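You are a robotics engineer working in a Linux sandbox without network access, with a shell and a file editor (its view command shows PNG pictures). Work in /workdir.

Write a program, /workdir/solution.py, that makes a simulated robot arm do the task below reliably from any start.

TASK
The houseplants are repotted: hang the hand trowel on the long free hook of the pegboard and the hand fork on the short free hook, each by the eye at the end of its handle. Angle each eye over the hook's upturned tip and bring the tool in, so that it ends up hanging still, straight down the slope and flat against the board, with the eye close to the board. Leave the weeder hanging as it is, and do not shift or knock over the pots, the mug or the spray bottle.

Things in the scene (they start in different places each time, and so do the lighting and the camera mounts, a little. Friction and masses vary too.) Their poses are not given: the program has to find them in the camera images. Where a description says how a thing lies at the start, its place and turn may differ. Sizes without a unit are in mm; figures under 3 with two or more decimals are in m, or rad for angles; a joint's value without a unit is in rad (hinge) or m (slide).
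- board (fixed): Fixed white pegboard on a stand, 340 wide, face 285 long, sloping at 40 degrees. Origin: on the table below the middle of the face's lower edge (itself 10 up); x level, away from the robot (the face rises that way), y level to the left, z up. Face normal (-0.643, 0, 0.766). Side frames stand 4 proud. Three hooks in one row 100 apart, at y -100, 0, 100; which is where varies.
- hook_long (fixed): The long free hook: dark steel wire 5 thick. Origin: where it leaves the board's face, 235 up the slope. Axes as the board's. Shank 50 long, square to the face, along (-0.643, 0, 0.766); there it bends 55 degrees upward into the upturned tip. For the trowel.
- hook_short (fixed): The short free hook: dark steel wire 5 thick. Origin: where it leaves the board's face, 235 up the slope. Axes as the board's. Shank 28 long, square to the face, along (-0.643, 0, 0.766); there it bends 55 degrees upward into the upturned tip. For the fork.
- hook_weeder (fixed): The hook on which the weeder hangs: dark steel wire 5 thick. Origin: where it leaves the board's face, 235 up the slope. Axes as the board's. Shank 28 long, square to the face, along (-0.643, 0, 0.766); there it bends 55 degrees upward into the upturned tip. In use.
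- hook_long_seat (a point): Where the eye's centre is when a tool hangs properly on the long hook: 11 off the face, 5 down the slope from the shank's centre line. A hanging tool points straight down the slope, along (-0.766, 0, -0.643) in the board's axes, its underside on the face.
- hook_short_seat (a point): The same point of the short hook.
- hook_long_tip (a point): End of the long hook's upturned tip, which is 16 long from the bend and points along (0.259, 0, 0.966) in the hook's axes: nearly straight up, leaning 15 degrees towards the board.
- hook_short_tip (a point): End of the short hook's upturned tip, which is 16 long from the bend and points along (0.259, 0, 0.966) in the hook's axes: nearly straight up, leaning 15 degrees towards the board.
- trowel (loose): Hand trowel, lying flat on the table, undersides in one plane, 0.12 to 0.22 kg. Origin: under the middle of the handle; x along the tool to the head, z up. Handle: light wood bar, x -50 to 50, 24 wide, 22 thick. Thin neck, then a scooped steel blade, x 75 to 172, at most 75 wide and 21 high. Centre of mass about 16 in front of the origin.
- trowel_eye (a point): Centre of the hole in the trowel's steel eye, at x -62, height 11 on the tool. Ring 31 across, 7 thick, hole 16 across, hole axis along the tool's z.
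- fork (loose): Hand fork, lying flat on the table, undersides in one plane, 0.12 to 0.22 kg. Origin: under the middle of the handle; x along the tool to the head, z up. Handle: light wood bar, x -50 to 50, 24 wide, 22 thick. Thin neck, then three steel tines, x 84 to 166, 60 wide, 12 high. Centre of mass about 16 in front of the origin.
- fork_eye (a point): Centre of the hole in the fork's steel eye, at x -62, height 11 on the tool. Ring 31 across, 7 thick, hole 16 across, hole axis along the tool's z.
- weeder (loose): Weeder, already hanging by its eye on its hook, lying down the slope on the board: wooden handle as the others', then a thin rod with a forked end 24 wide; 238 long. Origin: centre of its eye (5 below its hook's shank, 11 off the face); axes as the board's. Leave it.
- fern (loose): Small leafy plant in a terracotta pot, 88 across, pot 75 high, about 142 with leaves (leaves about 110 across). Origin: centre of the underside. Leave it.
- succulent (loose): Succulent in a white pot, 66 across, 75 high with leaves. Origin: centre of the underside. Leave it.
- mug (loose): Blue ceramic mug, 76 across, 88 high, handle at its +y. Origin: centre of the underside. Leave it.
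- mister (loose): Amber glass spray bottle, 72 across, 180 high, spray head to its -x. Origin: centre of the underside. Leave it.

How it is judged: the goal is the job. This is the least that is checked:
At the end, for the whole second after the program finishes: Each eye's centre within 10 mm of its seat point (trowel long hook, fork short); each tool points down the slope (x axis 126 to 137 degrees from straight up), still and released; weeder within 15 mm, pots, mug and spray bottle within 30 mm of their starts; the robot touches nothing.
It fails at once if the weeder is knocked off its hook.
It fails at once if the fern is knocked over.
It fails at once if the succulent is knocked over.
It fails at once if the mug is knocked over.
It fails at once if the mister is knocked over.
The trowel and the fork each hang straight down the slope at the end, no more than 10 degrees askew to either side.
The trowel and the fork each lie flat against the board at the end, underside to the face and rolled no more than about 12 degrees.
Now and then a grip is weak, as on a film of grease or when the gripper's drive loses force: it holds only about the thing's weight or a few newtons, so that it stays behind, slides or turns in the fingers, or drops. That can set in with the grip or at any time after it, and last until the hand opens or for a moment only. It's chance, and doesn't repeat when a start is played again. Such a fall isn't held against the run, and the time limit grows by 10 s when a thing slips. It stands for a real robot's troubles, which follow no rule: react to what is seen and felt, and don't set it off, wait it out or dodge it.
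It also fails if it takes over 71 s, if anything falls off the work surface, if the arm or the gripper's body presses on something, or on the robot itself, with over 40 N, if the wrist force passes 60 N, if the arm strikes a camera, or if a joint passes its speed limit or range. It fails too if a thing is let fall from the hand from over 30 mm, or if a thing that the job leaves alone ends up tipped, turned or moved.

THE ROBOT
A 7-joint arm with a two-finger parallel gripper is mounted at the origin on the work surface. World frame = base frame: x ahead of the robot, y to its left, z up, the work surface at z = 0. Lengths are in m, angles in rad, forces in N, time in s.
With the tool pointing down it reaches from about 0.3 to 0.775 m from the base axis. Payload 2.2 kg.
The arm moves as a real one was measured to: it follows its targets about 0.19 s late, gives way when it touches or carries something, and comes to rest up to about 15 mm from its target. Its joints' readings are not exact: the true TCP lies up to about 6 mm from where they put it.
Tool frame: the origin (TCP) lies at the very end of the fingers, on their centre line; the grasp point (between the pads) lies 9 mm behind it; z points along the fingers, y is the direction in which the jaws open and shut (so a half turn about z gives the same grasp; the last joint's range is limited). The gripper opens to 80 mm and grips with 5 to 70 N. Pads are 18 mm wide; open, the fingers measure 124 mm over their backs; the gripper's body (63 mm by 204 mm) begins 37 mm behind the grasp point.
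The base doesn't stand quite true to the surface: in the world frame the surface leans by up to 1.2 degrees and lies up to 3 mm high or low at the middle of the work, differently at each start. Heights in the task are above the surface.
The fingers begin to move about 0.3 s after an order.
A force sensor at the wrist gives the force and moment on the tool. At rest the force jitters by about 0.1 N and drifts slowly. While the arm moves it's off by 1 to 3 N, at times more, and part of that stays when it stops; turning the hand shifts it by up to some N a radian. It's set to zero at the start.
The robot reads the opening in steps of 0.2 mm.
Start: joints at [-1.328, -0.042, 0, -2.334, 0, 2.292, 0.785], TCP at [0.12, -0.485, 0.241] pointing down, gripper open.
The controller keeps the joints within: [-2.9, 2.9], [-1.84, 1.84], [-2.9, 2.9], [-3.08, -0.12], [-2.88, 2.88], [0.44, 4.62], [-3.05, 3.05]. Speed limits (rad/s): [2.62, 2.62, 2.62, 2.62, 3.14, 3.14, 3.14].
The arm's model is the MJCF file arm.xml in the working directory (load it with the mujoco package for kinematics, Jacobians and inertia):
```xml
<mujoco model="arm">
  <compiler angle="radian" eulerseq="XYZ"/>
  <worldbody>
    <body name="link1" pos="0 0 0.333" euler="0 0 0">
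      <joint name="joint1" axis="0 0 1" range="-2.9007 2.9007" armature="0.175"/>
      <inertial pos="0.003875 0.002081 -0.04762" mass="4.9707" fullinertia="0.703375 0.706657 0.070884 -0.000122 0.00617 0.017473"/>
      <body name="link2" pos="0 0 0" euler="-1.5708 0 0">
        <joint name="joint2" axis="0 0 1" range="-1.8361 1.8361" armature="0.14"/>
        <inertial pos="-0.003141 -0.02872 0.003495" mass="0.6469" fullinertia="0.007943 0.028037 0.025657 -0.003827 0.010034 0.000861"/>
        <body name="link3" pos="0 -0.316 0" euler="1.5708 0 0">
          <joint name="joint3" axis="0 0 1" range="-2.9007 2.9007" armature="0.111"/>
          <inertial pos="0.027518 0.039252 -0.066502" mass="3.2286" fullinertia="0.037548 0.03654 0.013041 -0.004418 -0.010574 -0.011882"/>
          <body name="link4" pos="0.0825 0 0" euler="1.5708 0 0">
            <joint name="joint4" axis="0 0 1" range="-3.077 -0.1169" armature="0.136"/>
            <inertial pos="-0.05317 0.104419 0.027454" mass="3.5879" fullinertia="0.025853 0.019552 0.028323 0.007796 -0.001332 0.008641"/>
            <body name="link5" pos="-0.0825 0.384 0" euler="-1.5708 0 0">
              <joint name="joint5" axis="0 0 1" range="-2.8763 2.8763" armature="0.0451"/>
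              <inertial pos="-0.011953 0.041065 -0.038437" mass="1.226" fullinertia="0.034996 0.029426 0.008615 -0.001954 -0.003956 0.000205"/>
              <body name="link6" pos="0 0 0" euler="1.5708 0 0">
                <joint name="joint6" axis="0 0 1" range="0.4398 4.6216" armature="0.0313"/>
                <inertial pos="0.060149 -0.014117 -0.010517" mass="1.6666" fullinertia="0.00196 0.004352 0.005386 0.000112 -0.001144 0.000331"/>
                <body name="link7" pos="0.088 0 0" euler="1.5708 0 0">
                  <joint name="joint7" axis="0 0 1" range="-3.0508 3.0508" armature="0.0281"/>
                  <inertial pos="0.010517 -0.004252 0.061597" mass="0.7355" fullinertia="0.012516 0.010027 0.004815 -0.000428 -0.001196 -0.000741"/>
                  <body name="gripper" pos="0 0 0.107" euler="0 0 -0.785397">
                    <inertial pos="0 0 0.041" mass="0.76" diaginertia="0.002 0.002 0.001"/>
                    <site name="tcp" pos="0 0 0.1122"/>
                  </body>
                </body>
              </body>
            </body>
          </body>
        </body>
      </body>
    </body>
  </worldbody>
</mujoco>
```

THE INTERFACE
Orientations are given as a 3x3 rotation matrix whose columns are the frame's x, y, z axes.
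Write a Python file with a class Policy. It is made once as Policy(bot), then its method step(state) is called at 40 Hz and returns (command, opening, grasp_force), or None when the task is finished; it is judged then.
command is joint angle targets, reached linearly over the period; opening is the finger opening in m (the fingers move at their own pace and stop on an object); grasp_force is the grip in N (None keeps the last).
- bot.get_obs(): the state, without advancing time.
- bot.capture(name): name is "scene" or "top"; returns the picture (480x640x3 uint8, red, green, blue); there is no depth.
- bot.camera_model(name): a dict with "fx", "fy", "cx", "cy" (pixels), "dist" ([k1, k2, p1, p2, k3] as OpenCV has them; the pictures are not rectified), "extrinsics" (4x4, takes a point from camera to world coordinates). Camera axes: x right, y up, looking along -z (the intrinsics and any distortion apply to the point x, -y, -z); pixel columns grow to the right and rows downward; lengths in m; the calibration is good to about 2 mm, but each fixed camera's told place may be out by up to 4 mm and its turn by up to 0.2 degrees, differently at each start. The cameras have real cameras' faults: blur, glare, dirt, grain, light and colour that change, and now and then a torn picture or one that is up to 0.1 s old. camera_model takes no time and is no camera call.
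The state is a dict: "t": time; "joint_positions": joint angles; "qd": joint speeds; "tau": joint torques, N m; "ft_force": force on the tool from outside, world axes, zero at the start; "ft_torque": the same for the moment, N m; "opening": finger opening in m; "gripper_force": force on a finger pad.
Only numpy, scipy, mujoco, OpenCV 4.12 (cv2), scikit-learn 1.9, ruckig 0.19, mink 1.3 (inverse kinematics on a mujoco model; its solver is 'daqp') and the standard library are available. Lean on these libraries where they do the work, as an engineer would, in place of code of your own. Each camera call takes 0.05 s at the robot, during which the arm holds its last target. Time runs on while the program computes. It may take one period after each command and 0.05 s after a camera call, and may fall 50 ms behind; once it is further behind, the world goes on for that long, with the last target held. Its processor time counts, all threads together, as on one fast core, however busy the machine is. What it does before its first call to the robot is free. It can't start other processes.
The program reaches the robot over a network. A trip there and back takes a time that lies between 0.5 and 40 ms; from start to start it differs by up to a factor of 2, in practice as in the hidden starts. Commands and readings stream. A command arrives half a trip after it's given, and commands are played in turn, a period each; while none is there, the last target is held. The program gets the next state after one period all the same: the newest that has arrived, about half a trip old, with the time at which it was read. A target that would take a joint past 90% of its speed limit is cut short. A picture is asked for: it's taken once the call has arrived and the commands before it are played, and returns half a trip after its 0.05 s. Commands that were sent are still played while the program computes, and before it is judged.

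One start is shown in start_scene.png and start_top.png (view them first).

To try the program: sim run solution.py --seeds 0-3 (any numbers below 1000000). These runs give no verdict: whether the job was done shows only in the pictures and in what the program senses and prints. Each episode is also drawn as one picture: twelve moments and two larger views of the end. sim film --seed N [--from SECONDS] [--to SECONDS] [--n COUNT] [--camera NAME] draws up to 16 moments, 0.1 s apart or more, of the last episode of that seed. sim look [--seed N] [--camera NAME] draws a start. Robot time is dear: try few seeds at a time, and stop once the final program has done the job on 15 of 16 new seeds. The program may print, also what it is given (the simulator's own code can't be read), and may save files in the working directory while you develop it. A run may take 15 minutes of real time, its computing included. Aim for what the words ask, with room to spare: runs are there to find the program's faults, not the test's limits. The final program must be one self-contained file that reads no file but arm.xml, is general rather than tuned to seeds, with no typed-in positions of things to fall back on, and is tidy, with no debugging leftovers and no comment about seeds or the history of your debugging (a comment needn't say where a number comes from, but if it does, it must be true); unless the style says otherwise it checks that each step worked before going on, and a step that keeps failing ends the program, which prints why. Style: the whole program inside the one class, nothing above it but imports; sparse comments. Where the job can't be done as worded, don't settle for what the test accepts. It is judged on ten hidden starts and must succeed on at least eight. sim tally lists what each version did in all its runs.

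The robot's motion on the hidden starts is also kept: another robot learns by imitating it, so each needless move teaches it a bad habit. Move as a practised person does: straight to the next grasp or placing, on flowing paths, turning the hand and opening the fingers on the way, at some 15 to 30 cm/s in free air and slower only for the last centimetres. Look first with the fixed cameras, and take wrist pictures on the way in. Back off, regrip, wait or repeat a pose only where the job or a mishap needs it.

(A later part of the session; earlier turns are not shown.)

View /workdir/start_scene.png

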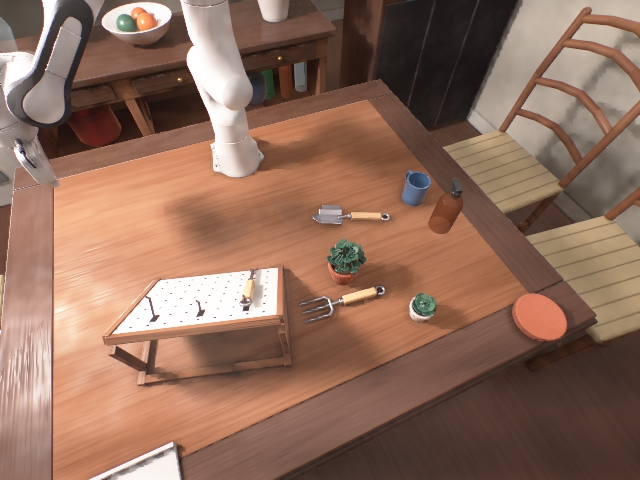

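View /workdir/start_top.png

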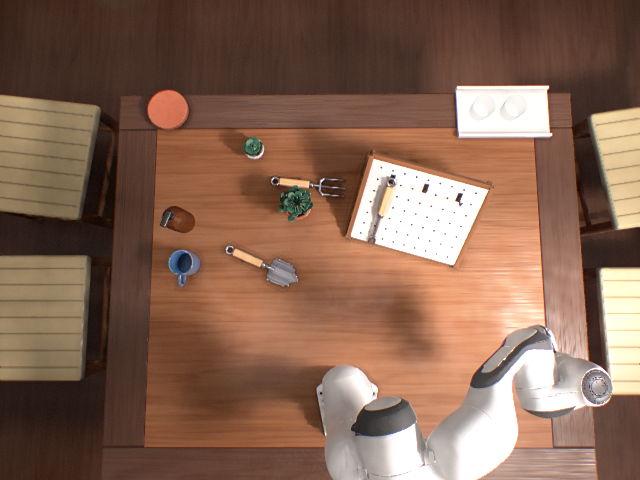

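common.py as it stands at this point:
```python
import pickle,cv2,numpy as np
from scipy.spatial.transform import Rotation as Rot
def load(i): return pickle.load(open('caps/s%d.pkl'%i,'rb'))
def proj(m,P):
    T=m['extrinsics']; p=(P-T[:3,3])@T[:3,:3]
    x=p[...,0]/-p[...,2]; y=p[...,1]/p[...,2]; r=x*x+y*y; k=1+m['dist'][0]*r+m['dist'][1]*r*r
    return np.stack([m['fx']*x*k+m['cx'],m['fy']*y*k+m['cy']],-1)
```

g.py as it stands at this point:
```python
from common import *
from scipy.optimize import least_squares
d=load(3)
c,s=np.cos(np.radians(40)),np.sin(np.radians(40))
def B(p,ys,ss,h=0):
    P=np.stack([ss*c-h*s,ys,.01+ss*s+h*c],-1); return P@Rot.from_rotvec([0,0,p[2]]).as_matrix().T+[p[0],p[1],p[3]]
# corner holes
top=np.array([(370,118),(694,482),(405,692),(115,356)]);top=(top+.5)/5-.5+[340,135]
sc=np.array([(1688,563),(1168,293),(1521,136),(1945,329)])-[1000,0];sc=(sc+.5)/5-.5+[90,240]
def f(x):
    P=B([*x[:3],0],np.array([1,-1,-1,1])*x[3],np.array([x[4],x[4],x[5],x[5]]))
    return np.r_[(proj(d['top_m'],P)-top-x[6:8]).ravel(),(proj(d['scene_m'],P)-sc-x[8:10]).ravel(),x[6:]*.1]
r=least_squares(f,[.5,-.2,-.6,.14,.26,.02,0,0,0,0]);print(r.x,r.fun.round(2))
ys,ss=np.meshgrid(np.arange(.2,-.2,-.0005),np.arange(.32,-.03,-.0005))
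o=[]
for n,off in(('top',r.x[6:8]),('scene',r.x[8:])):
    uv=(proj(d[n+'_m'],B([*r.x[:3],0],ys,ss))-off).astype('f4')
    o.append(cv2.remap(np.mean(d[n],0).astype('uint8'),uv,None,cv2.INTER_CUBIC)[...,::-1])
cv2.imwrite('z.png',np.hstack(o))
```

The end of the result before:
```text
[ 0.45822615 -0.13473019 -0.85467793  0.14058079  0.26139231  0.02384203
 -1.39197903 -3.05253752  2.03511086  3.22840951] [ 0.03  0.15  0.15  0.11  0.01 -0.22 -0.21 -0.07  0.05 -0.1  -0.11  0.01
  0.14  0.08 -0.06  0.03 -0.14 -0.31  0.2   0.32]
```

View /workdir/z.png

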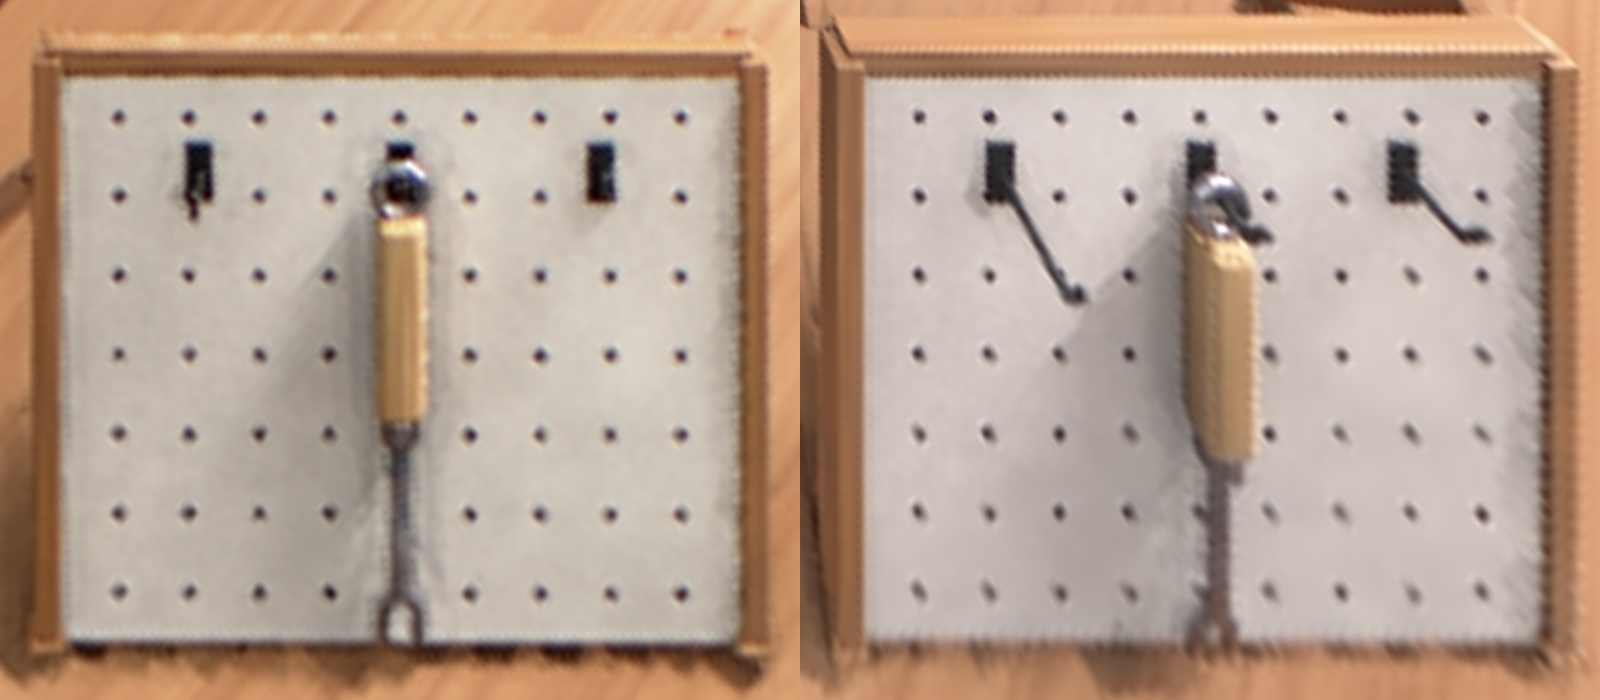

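```bash
cd /workdir; cat > vis.py <<'E'
import cv2, numpy as np
from scipy.optimize import least_squares
from scipy.spatial import cKDTree
from scipy.spatial.transform import Rotation
class V:
    CAMS=("top","scene")
    SLOPE=np.radians(40)
    CELL=0.004
    GRID=np.stack(np.meshgrid(np.arange(0.1,0.95,CELL),np.arange(-0.6,0.72,CELL),indexing="ij"),-1)
    ROWS=np.linspace(.025,.26,7); COLS=np.linspace(-.14,.14,9)
    @staticmethod
    def pose(p=(0,0,0),r=(0,0,0)):
        T=np.eye(4); T[:3,:3]=cv2.Rodrigues(np.array(r,float))[0]; T[:3,3]=p; return T
    @staticmethod
    def apply(T,P): return P@T[:3,:3].T+T[:3,3]
    def project(self,cam,P,T=None):
        m=self.cam[cam]; T=m["extrinsics"] if T is None else T
        p=(P-T[:3,3])@T[:3,:3]
        x,y=-p[...,0]/p[...,2],p[...,1]/p[...,2]
        r=x*x+y*y; k=1+r*(m["dist"][0]+r*m["dist"][1])
        return np.stack([m["fx"]*x*k+m["cx"],m["fy"]*y*k+m["cy"]],-1)
    def plan_view(self,cam,image,z):
        P=np.dstack([self.GRID[::1,::1],np.full(self.GRID.shape[:2],z)])
        return cv2.remap(image,self.project(cam,self.apply(self.table,P)).astype("f4"),None,cv2.INTER_LINEAR)
    def sweep(self,terms,yaws,pad=90):
        n,m=self.GRID.shape[:2]
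        terms=[(np.pad(a.astype("f4"),pad),np.asarray(p)) for a,p in terms]
        best=np.full((n,m),-np.inf,"f4"); turn=np.zeros((n,m),"f4")
        for yaw in yaws:
            c,s=np.cos(yaw),np.sin(yaw); total=np.zeros((n,m),"f4")
            for a,p in terms:
                for i,j in np.rint(p@[[c,s],[-s,c]]/self.CELL).astype(int)+pad:
                    total+=a[i:i+n,j:j+m]
            turn[total>best]=yaw; np.maximum(best,total,out=best)
        return best,turn
    def face_point(self,s,y,h=0):
        c,n=np.cos(self.SLOPE),np.sin(self.SLOPE)
        return np.stack(np.broadcast_arrays(s*c-h*n,y,0.01+s*n+h*c),-1)
    def dots(self,image):
        g=cv2.GaussianBlur(image@np.float32([0.1,0.4,0.5]),None,0.9)
        xx,yy,xy=(cv2.Sobel(g,-1,a,b,ksize=3) for a,b in((2,0),(0,2),(1,1)))
        blob=(xx+yy)/2-np.hypot((xx-yy)/2,xy)
        white=cv2.medianBlur(image.min(2).astype("u1"),9)
        rank=blob*(white>0.5*np.percentile(white,99))
        v,u=np.nonzero((rank==cv2.dilate(rank,np.ones((5,5))))[1:-1,1:-1]&(rank[1:-1,1:-1]>0))
        keep=np.argsort(-rank[v+1,u+1])[:140]; v,u=v[keep]+1,u[keep]+1
        peak=lambda a,b,c:np.clip((a-c)/(2*(a-2*b+c)-1e-6),-.5,.5)
        return np.c_[u+peak(g[v,u-1],g[v,u],g[v,u+1]),v+peak(g[v-1,u],g[v,u],g[v+1,u])]
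    def find_board(self,pics):
        self.table=np.eye(4)
        dots={c:self.dots(pics[c]) for c in self.CAMS}
        rows=self.face_point(self.ROWS[:,None],self.COLS); holes=rows.reshape(-1,3)
        votes=[0]*len(rows)
        for c in self.CAMS:
            m=np.zeros((480,640),"f4"); m[tuple(np.rint(dots[c][:,::-1]).astype(int).T)]=1
            m=cv2.GaussianBlur(m,None,2.5)*39
            votes=[v+self.plan_view(c,np.minimum(m,1),r[0,2]) for v,r in zip(votes,rows)]
        best,turn=self.sweep([(v,r[:,:2]) for v,r in zip(votes,rows)],np.radians(np.arange(-80,60,2.5)))
        k=np.unravel_index(best.argmax(),best.shape)
        self.dbg=best.max()
        def unpack(x):
            table=self.pose((0.5,0,x[3]),(x[4],x[5],0))@self.pose((-0.5,0,0))
            cams={c:self.cam[c]["extrinsics"]@self.pose(d[:3],d[3:]) for c,d in zip(self.CAMS,x[6:].reshape(2,6))}
            return table,table@self.pose((x[0],x[1],0),(0,0,x[2])),cams
        sigma=np.r_[1,1,1,0.002,0.01,0.01,([0.002]*3+[0.0015]*3)*2]
        x0=np.r_[self.GRID[k],turn[k],np.zeros(15)]; x=x0
        for gate in (3.0,1.5,1.0):
            _,board,cams=unpack(x); pairs={}
            for c in self.CAMS:
                uv=self.project(c,self.apply(board,holes),cams[c]); tree=cKDTree(dots[c])
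                if gate>2:
                    shifts=np.mgrid[-6:7,-6:7].reshape(2,-1).T
                    uv=uv+shifts[np.minimum(tree.query(uv+shifts[:,None])[0],3).sum(1).argmin()]
                d,i=tree.query(uv); pairs[c]=holes[d<gate],dots[c][i[d<gate]]
            def residual(x):
                _,board,cams=unpack(x)
                e=np.concatenate([(self.project(c,self.apply(board,P),cams[c])-uv).ravel() for c,(P,uv) in pairs.items()])/0.3
                return np.r_[e/(1+(e/2)**2)**.25,(x-x0)/sigma]
            x=least_squares(residual,x,x_scale=0.01,method="lm",ftol=1e-4).x
        self.table,self.board,cams=unpack(x)
        self.pairs=pairs; self.x=x; self.res=residual(x)
        self.cam0=self.cam
        self.cam={c:dict(self.cam[c],extrinsics=cams[c]) for c in self.CAMS}
def mk(i):
    from common import load
    d=load(i); v=V(); v.cam={c:d[c+'_m'] for c in v.CAMS}
    return v,{c:np.median(d[c],0).astype('f4') for c in v.CAMS}
if __name__=="__main__":
    import time
    np.set_printoptions(precision=4,suppress=True,linewidth=200); cv2.setNumThreads(1)
    E={}
    for i in range(16):
        v,p=mk(i); t=time.process_time(); v.find_board(p)
        print(i,'%.2f'%(time.process_time()-t),int(v.dbg),[len(a[0]) for a in v.pairs.values()],'%.2f'%(v.res[:-18].std()*.3),v.x[:6],'%.1f'%(v.res[-15:]**2).sum())
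        for c,(P,uv) in v.pairs.items():
            for P_,u in zip(P,uv):
                b=v.apply(v.board,np.array([P_,P_+v.face_point(.001,0)-v.face_point(0,0),P_+[0,.001,0]])); q=v.project(c,b)
                e=np.linalg.solve((q[1:]-q[0]).T,u-q[0]); E.setdefault((c,'r',round(P_[0],3)),[]).append(e[0]);E.setdefault((c,'c',round(P_[1],3)),[]).append(e[1])
    for k in sorted(E): print(k,'%.2f'%np.mean(E[k]),end='; ')
E
OMP_NUM_THREADS=1 python vis.py
```

```text
0 0.34 89 [55, 58] 0.12 [ 0.4408 -0.2865 -0.5452  0.0057  0.0176  0.0069] 19.3
1 0.36 86 [40, 51] 0.19 [ 0.3781 -0.1803  0.0508  0.0004  0.0021  0.0219] 11.5
2 0.30 101 [56, 53] 0.13 [ 0.4288 -0.2068 -0.3823  0.0004  0.0089 -0.0146] 6.3
3 0.23 99 [56, 55] 0.11 [ 0.4499 -0.1361 -0.8565  0.0043  0.0046  0.0144] 12.6
4 0.25 87 [48, 55] 0.16 [ 0.4676 -0.2232 -0.4032  0.0008  0.0209  0.0069] 7.0
5 0.24 95 [56, 55] 0.17 [ 0.4051 -0.3189 -0.4081  0.002   0.0227 -0.0004] 12.3
6 0.35 99 [55, 56] 0.12 [ 0.4065 -0.1553 -0.5545  0.0038  0.0072  0.0174] 11.4
7 0.36 102 [56, 58] 0.12 [ 0.4383 -0.1287 -0.8298  0.0023  0.0217 -0.0042] 9.3
8 0.37 101 [54, 52] 0.18 [ 0.4781 -0.1685 -0.0987  0.0014 -0.0028  0.0114] 5.9
9 0.37 74 [28, 51] 0.21 [ 0.3618 -0.2744 -0.2394  0.0023 -0.0005  0.0164] 7.5
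10 0.37 97 [57, 57] 0.13 [ 0.4543 -0.2386 -0.5916  0.0032  0.0147  0.0152] 10.0
11 0.36 85 [34, 58] 0.14 [ 0.4387 -0.1806 -0.9166  0.0012  0.0011 -0.0042] 1.8
12 0.38 107 [56, 52] 0.15 [ 0.4385 -0.1104 -0.1409  0.0007 -0.0083 -0.0104] 4.2
13 0.36 101 [55, 53] 0.13 [ 0.4491 -0.2404 -0.3177  0.0027  0.0078  0.0136] 8.0
14 0.36 110 [58, 55] 0.16 [ 0.4363 -0.1743 -0.3522  0.0026 -0.0007 -0.0025] 6.1
15 0.37 96 [56, 56] 0.12 [ 0.4439 -0.2547 -0.4974  0.0005  0.0234  0.0021] 11.7
('scene', 'c', np.float64(-0.14)) 0.07; ('scene', 'c', np.float64(-0.105)) -0.05; ('scene', 'c', np.float64(-0.07)) -0.07; ('scene', 'c', np.float64(-0.035)) 0.10; ('scene', 'c', np.float64(0.0)) 0.16; ('scene', 'c', np.float64(0.035)) -0.01; ('scene', 'c', np.float64(0.07)) 0.06; ('scene', 'c', np.float64(0.105)) -0.12; ('scene', 'c', np.float64(0.14)) -0.10; ('scene', 'r', np.float64(0.019)) -0.04; ('scene', 'r', np.float64(0.049)) 0.23; ('scene', 'r', np.float64(0.079)) 0.14; ('scene', 'r', np.float64(0.109)) -0.00; ('scene', 'r', np.float64(0.139)) -0.04; ('scene', 'r', np.float64(0.169)) -0.00; ('scene', 'r', np.float64(0.199)) -0.11; ('top', 'c', np.float64(-0.14)) 0.15; ('top', 'c', np.float64(-0.105)) 0.09; ('top', 'c', np.float64(-0.07)) -0.01; ('top', 'c', np.float64(-0.035)) 0.09; ('top', 'c', np.float64(0.0)) 0.11; ('top', 'c', np.float64(0.035)) -0.10; ('top', 'c', np.float64(0.07)) 0.07; ('top', 'c', np.float64(0.105)) -0.20; ('top', 'c', np.float64(0.14)) -0.22; ('top', 'r', np.float64(0.019)) -0.48; ('top', 'r', np.float64(0.049)) -0.24; ('top', 'r', np.float64(0.079)) -0.21; ('top', 'r', np.float64(0.109)) -0.04; ('top', 'r', np.float64(0.139)) 0.11; ('top', 'r', np.float64(0.169)) 0.26; ('top', 'r', np.float64(0.199)) 0.43;
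```

```bash
cd /workdir; cat > g.py <<'E'
from vis import *
np.set_printoptions(precision=4,suppress=True,linewidth=200)
S=[mk(i) for i in range(16)]
for a,b,w in[(.025,.26,.14),(.025,.265,.14),(.0225,.2625,.14),(.024,.261,.14),(.024,.264,.14),(.025,.262,.14),(.025,.265,.142),(.025,.26,.139)]:
    V.ROWS=np.linspace(a,b,7);V.COLS=np.linspace(-w,w,9);X=[];C=[]
    for v,p in S:
        c0=v.cam; v.find_board(p); v.cam=c0; X.append(v.x[3:]); C.append([(v.res[:-18]**2).mean(),(v.res[-15:]**2).sum()])
    print(a,b,w,np.mean(C,0),np.mean(X,0)*1e3,np.std(X,0)[:3]*1e3)
E
OMP_NUM_THREADS=1 python g.py
```

```text
0.025 0.26 0.14 [0.2463 9.063 ] [ 2.1421  8.7696  5.6265  0.0213 -0.6001 -1.5367  0.6466 -0.2063 -0.3681  0.2078 -0.6015 -0.2711  0.6297  0.4234  0.1208] [ 1.5013  9.8654 10.4799]
0.025 0.265 0.14 [ 0.2807 13.3443] [-3.919  -2.3307 -3.3662  0.0496  0.5757  2.5513 -1.0557  0.4207  0.8231 -0.0715  0.9504  0.9537 -1.0436 -0.5759 -0.6397] [ 1.5601  8.3435 10.9357]
0.0225 0.2625 0.14 [ 0.2777 11.1824] [-3.0188 -2.4748 -3.3554  0.0601  0.5221  2.1856 -1.0551  0.4453  0.8363 -0.0592  0.6555  0.5122 -1.1468 -0.585  -0.6576] [ 1.5618  8.3269 10.9354]
0.024 0.261 0.14 [0.2204 5.3799] [ 0.0485  4.2107  2.0195  0.0429 -0.1566 -0.024  -0.0341  0.057   0.1398  0.1    -0.1128  0.0584 -0.0863  0.0119 -0.2165] [ 1.3364  9.0195 10.559 ]
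0.024 0.264 0.14 [ 0.2795 12.4046] [-3.559  -2.3884 -3.3619  0.0538  0.5543  2.4051 -1.0555  0.4306  0.8284 -0.0666  0.8324  0.7771 -1.0849 -0.5795 -0.6468] [ 1.5607  8.3369 10.9356]
0.025 0.262 0.14 [0.2205 5.4175] [-0.3139  4.2687  2.0141  0.0391 -0.1341  0.1241 -0.0345  0.0464  0.1352  0.0939  0.0039  0.2362 -0.0465  0.0153 -0.2094] [ 1.335   9.0251 10.5601]
0.025 0.265 0.142 [ 0.2756 40.5867] [-8.7847  6.4819  0.9214 -0.8046 -1.4322  6.4098 -1.523  -0.1965 -0.4368  0.1283 -0.5612  3.4127 -0.4932 -0.1087  0.6642] [ 1.3565  9.3127 10.5443]
0.025 0.26 0.139 [ 0.2327 15.2927] [ 4.6318  4.3158  3.4181  0.4725  0.4196 -3.5828  0.8707  0.0923  0.2867  0.0896  0.1999 -1.4617  0.355   0.182  -0.5509] [ 1.4051  9.0707 10.5074]
```

```bash
cd /workdir; sed -i 's/ROWS=np.linspace(.025,.26,7)/ROWS=np.linspace(.024,.261,7)/' vis.py; cat > g.py <<'E'
from vis import *
rows=[]
for i in (0,1,9,11,12,13):
    v,p=mk(i); v.find_board(p); r=[]
    for c in v.CAMS:
        im=v.plan_view(c,p[c],.015)[30:170,125:290]
        L=np.log(im+12)
        def loc(a): 
            u=np.clip(a*80+128,0,255).astype('u1'); return a-(cv2.medianBlur(u,31)-128.)/80
        st=loc(L[...,2]-L[...,0]); ye=loc(L[...,1]-L[...,0]); br=loc(L[...,1]-4.5)
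        r+= [im[...,::-1]]+[np.dstack([np.clip(128+a*300,0,255)]*3) for a in (st,ye-.55*st,br*.7)]
    rows.append(np.hstack(r))
cv2.imwrite('z.png',cv2.resize(np.vstack(rows).astype('u1'),None,fx=1.5,fy=1.5))
E
OMP_NUM_THREADS=1 python g.py
```

View /workdir/z.png

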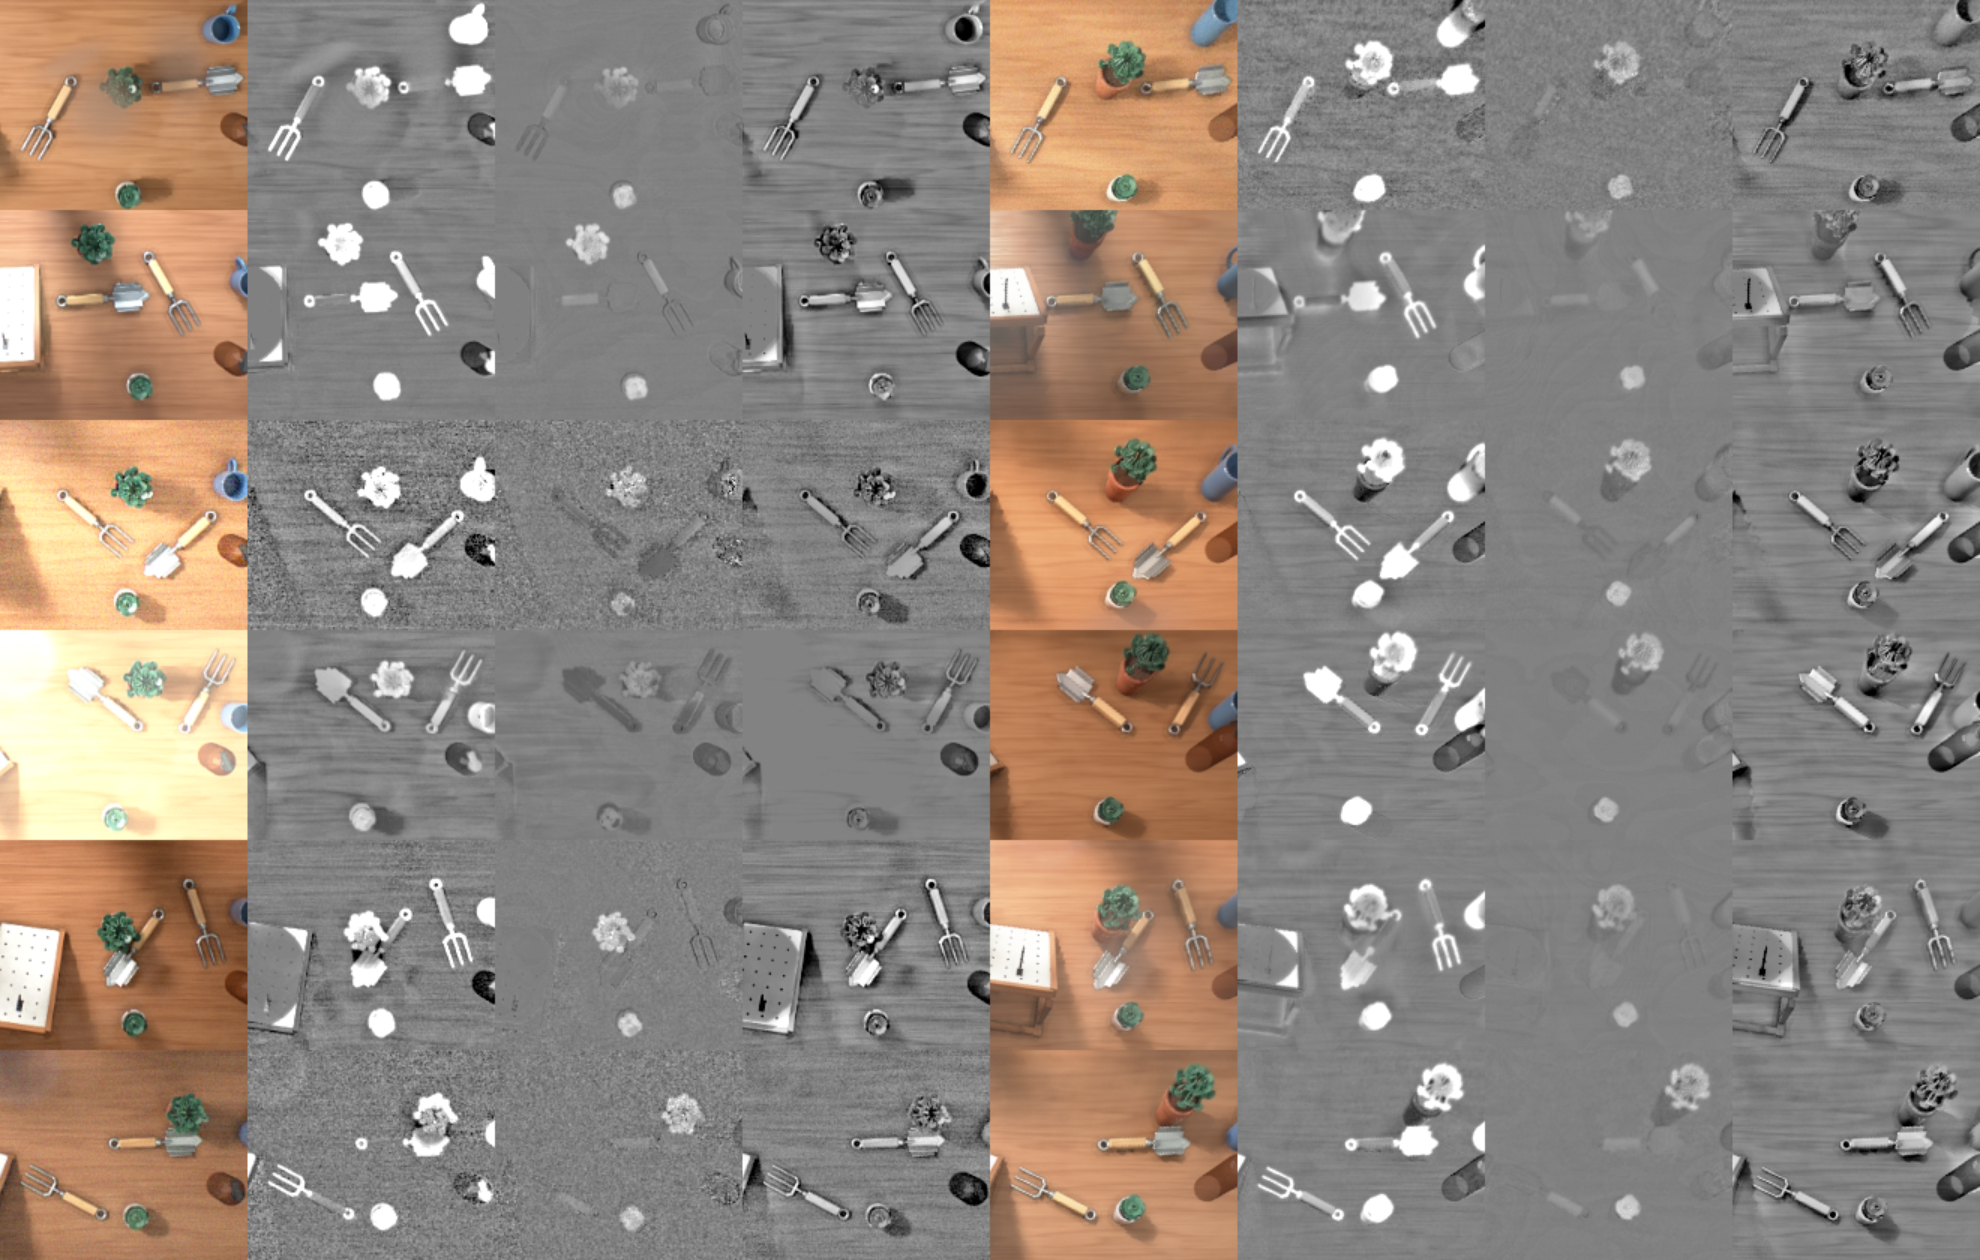

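```bash
cd /workdir; cat > vis2.py <<'E'
from vis import *
import vis
class W(V):
    def features(self,image):
        L=np.log(cv2.GaussianBlur(image,None,0.6)+12)
        raw=np.dstack([L[...,2]-L[...,0],L[...,1]-L[...,0],L[...,1]-4.3])
        small=np.clip(raw[::3,::3]*80+128,0,255).astype("u1")
        return raw-cv2.resize((cv2.medianBlur(small,25).astype("f4")-128)/80,(640,480))
    @staticmethod
    def ring(r,n,x=0):
        a=np.arange(n)*2*np.pi/n
        return np.c_[x+r*np.cos(a),r*np.sin(a)]
    @staticmethod
    def lattice(xs,ys): return np.array([(x,y) for x in xs for y in ys],float)
    def find_things(self,feat):
        def level(f,z,rs):
            views=[self.plan_view(c,f[c],z) for c in self.CAMS]
            return views
        st={c:feat[c][...,0] for c in self.CAMS}
        green={c:np.clip((f[...,1]-.45*f[...,0])/.15,0,1)*(f[...,1]>.12) for c,f in feat.items()}
        blue={c:np.clip(f[...,0]/np.percentile(f[...,0],99.8),0,1)*(1-green[c]) for c,f in feat.items()}
        amber={c:np.clip(-f[...,2]/.5,0,1)*np.clip(.5-f[...,1]/.2,0,1) for c,f in feat.items()}
        def disc(f,z,r):
            out=0
            for c in self.CAMS:
                k=int(r/self.CELL); m=cv2.circle(np.zeros((2*k+1,)*2,"f4"),(k,k),k,1,-1)
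                out=out+cv2.filter2D(self.plan_view(c,f[c].astype("f4"),z),-1,m/m.sum())
            return out/2
        self.things={}; self.sc={}
        free=np.ones(self.GRID.shape[:2],bool)
        local=(self.GRID-self.board[:2,3])@self.board[:2,:2]
        free&=~((abs(local[...,0]-.11)<.15)&(abs(local[...,1])<.2))
        for name,score in (("fern",lambda:disc(green,.115,.048)),("succulent",lambda:disc(green,.062,.028)),
                ("mug",lambda:(disc(blue,.012,.036)+disc(blue,.08,.036))/2),
                ("mister",lambda:(disc(amber,.01,.034)+disc(amber,.06,.034)+disc(amber,.11,.03))/3)):
            s=score()*free; k=np.unravel_index(s.argmax(),s.shape)
            self.things[name]=self.GRID[k]; self.sc[name]=s[k]
            free&=np.linalg.norm(self.GRID-self.GRID[k],axis=-1)>.075
            self.sc[name]=(round(float(s[k]),2),round(float((s*free).max()),2))
    def find_tool(self,name,feat):
        steel=sum(self.plan_view(c,np.clip(f[...,0]/.35,-.3,1),.01) for c,f in feat.items())/2
        light=sum(self.plan_view(c,np.clip(f[...,2]/.25,-.5,1),.018) for c,f in feat.items())/2
        g=self.lattice
        on=[self.ring(12,6,-62),g([58,68],[0])]; off=[self.ring(24,8,-62)[2:7],g([-35,0,35,62],[-22,22]),g([-30,-10,10,30],[0])]
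        if name=="fork":
            on+=[g([100,120,140,157],[-27,0,27])]; off+=[g([110,125,140,157],[-13.5,13.5]),g([110,150],[-42,42])]
        else:
            on+=[g([90,110,130],[-26,-13,13,26]),g([150,160],[0])]; off+=[g([90,115,140],[-48,48]),g([185],[0])]
        on,off=np.vstack(on)/1e3,np.vstack(off)/1e3
        hin,hout=g([-40,-20,0,20,40],[0])/1e3,g([-30,0,30],[-20,20])/1e3
        best,turn=self.sweep([(steel/len(on),on),(-steel/len(off),off),(light*.4/len(hin),hin),(-light*.4/len(hout),hout)],np.radians(np.arange(0,360,4)))
        k=np.unravel_index(best.argmax(),best.shape)
        far=np.linalg.norm(self.GRID-self.GRID[k],axis=-1)>.04
        self.sc[name]=(round(float(best[k]),2),round(float(best[far].max()),2))
        return self.table@self.pose((*self.GRID[k],0),(0,0,turn[k]))
def mk(i):
    v,p=vis.mk(i); v.__class__=W; return v,p
if __name__=="__main__":
    import time
    cv2.setNumThreads(1); ims=[]; avg={}
    for i in range(16):
        v,p=mk(i); v.find_board(p); t=time.process_time()
        f={c:v.features(p[c]) for c in p}; v.find_things(f); t1=time.process_time()
        T={n:v.find_tool(n,f) for n in('trowel','fork')}
        print(i,'%.2f %.2f'%(t1-t,time.process_time()-t1),v.sc)
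        im=cv2.resize(p['top'][...,::-1].astype('u1'),None,fx=2,fy=2)
        def dr(P,col): cv2.polylines(im,[np.rint(v.project('top',P)*2+.5).astype('i4')],True,col)
        for n,(r,h) in dict(fern=(.055,.12),succulent=(.033,.06),mug=(.038,.088),mister=(.036,.11)).items():
            for z in(0,h): dr(v.apply(v.table,np.c_[v.ring(r,20)+v.things[n],np.full(20,z)]),(255,255,0))
        for n in T:
            dr(v.apply(T[n],np.array([[-.062,0,.01],[.17,0,.01]])),(0,0,255) if n=='fork' else (255,0,0))
            print('   ',n,{k:np.rint((x-T[n][:2,3])@T[n][:2,:2]*1e3).tolist() for k,x in v.things.items() if np.linalg.norm(x-T[n][:2,3])<.2})
        ims.append(im[220:660,220:780])
    cv2.imwrite('z.png',np.vstack([np.hstack(ims[i:i+4]) for i in range(0,16,4)]))
E
OMP_NUM_THREADS=1 python vis2.py
```

View /workdir/z.png

```text
0 0.15 0.24 {'fern': (0.77, 0.41), 'succulent': (0.99, 0.75), 'mug': (0.48, 0.43), 'mister': (0.62, 0.42), 'trowel': (1.37, 1.23), 'fork': (1.35, 0.99)}
    trowel {'fern': [-155.0, 16.0], 'mug': [102.0, 130.0], 'mister': [120.0, -125.0]}
    fork {'fern': [-116.0, 124.0]}
1 0.15 0.24 {'fern': (0.9, 0.48), 'succulent': (1.0, 0.85), 'mug': (0.4, 0.34), 'mister': (0.58, 0.31), 'trowel': (1.42, 1.16), 'fork': (1.22, 1.07)}
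    trowel {'fern': [29.0, 143.0]}
    fork {'fern': [-159.0, -119.0]}
2 0.14 0.25 {'fern': (0.92, 0.42), 'succulent': (0.99, 0.82), 'mug': (0.54, 0.5), 'mister': (0.65, 0.5), 'trowel': (1.2, 1.17), 'fork': (1.38, 0.94)}
    trowel {'fern': [108.0, 94.0], 'mug': [129.0, 8.0]}
    fork {}
3 0.14 0.25 {'fern': (0.92, 0.44), 'succulent': (1.0, 0.82), 'mug': (0.62, 0.49), 'mister': (0.42, 0.39), 'trowel': (1.39, 1.2), 'fork': (1.4, 1.05)}
    trowel {'succulent': [82.0, -136.0], 'mug': [108.0, -6.0], 'mister': [-181.0, 13.0]}
    fork {}
4 0.14 0.24 {'fern': (0.91, 0.42), 'succulent': (0.99, 0.74), 'mug': (0.51, 0.45), 'mister': (0.61, 0.38), 'trowel': (1.45, 1.11), 'fork': (1.26, 1.1)}
    trowel {'mug': [104.0, 13.0], 'mister': [-30.0, -71.0]}
    fork {'fern': [128.0, 147.0]}
5 0.12 0.22 {'fern': (0.88, 0.53), 'succulent': (0.98, 0.91), 'mug': (0.54, 0.41), 'mister': (0.81, 0.66), 'trowel': (1.5, 1.26), 'fork': (1.41, 1.14)}
    trowel {'succulent': [4.0, -68.0], 'mug': [107.0, 6.0]}
    fork {'mug': [-84.0, 112.0], 'mister': [21.0, -86.0]}
6 0.12 0.22 {'fern': (0.89, 0.43), 'succulent': (0.99, 0.79), 'mug': (0.6, 0.55), 'mister': (0.7, 0.36), 'trowel': (1.34, 1.08), 'fork': (1.29, 1.03)}
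    trowel {'fern': [56.0, 168.0], 'succulent': [99.0, -145.0], 'mug': [105.0, 2.0]}
    fork {'fern': [-71.0, 78.0], 'mug': [-139.0, -81.0]}
7 0.12 0.22 {'fern': (0.92, 0.42), 'succulent': (0.97, 0.76), 'mug': (0.47, 0.34), 'mister': (0.52, 0.36), 'trowel': (1.47, 1.15), 'fork': (1.31, 1.13)}
    trowel {}
    fork {'fern': [-183.0, -13.0], 'mug': [-32.0, 142.0], 'mister': [128.0, 96.0]}
8 0.11 0.22 {'fern': (0.92, 0.43), 'succulent': (0.99, 0.82), 'mug': (0.5, 0.48), 'mister': (0.76, 0.42), 'trowel': (1.38, 1.29), 'fork': (1.28, 1.11)}
    trowel {'fern': [-1.0, 129.0], 'succulent': [128.0, -102.0], 'mug': [111.0, -0.0]}
    fork {'fern': [126.0, 128.0]}
9 0.11 0.22 {'fern': (0.88, 0.35), 'succulent': (0.9, 0.51), 'mug': (0.65, 0.49), 'mister': (0.65, 0.64), 'trowel': (1.45, 1.03), 'fork': (1.31, 1.1)}
    trowel {'mug': [-145.0, -36.0], 'mister': [-33.0, 95.0]}
    fork {'fern': [58.0, 133.0]}
10 0.12 0.22 {'fern': (0.91, 0.42), 'succulent': (0.99, 0.72), 'mug': (0.58, 0.49), 'mister': (0.81, 0.44), 'trowel': (1.32, 1.14), 'fork': (1.28, 0.99)}
    trowel {'mug': [23.0, -89.0]}
    fork {'fern': [-155.0, 42.0]}
11 0.11 0.22 {'fern': (0.66, 0.29), 'succulent': (0.67, 0.57), 'mug': (0.65, 0.48), 'mister': (0.67, 0.47), 'trowel': (1.09, 1.0), 'fork': (1.09, 0.79)}
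    trowel {'fern': [17.0, -103.0]}
    fork {'fern': [-1.0, 172.0], 'mug': [27.0, -94.0], 'mister': [-102.0, -90.0]}
12 0.11 0.22 {'fern': (0.91, 0.41), 'succulent': (0.99, 0.8), 'mug': (0.51, 0.39), 'mister': (0.54, 0.43), 'trowel': (1.19, 1.18), 'fork': (1.32, 0.89)}
    trowel {'fern': [40.0, -75.0]}
    fork {'mug': [60.0, 106.0]}
13 0.11 0.22 {'fern': (0.94, 0.41), 'succulent': (0.99, 0.66), 'mug': (0.57, 0.29), 'mister': (0.65, 0.44), 'trowel': (1.51, 1.1), 'fork': (1.35, 1.18)}
    trowel {'fern': [115.0, 72.0], 'succulent': [-15.0, -192.0]}
    fork {'succulent': [-143.0, -34.0]}
14 0.11 0.22 {'fern': (0.89, 0.4), 'succulent': (0.99, 0.72), 'mug': (0.53, 0.52), 'mister': (0.72, 0.42), 'trowel': (1.47, 1.11), 'fork': (1.38, 1.12)}
    trowel {'mug': [105.0, -3.0]}
    fork {}
15 0.11 0.22 {'fern': (0.92, 0.4), 'succulent': (0.99, 0.67), 'mug': (0.56, 0.41), 'mister': (0.54, 0.4), 'trowel': (1.45, 1.25), 'fork': (1.39, 1.11)}
    trowel {'mug': [64.0, -112.0], 'mister': [-121.0, -101.0]}
    fork {}
```

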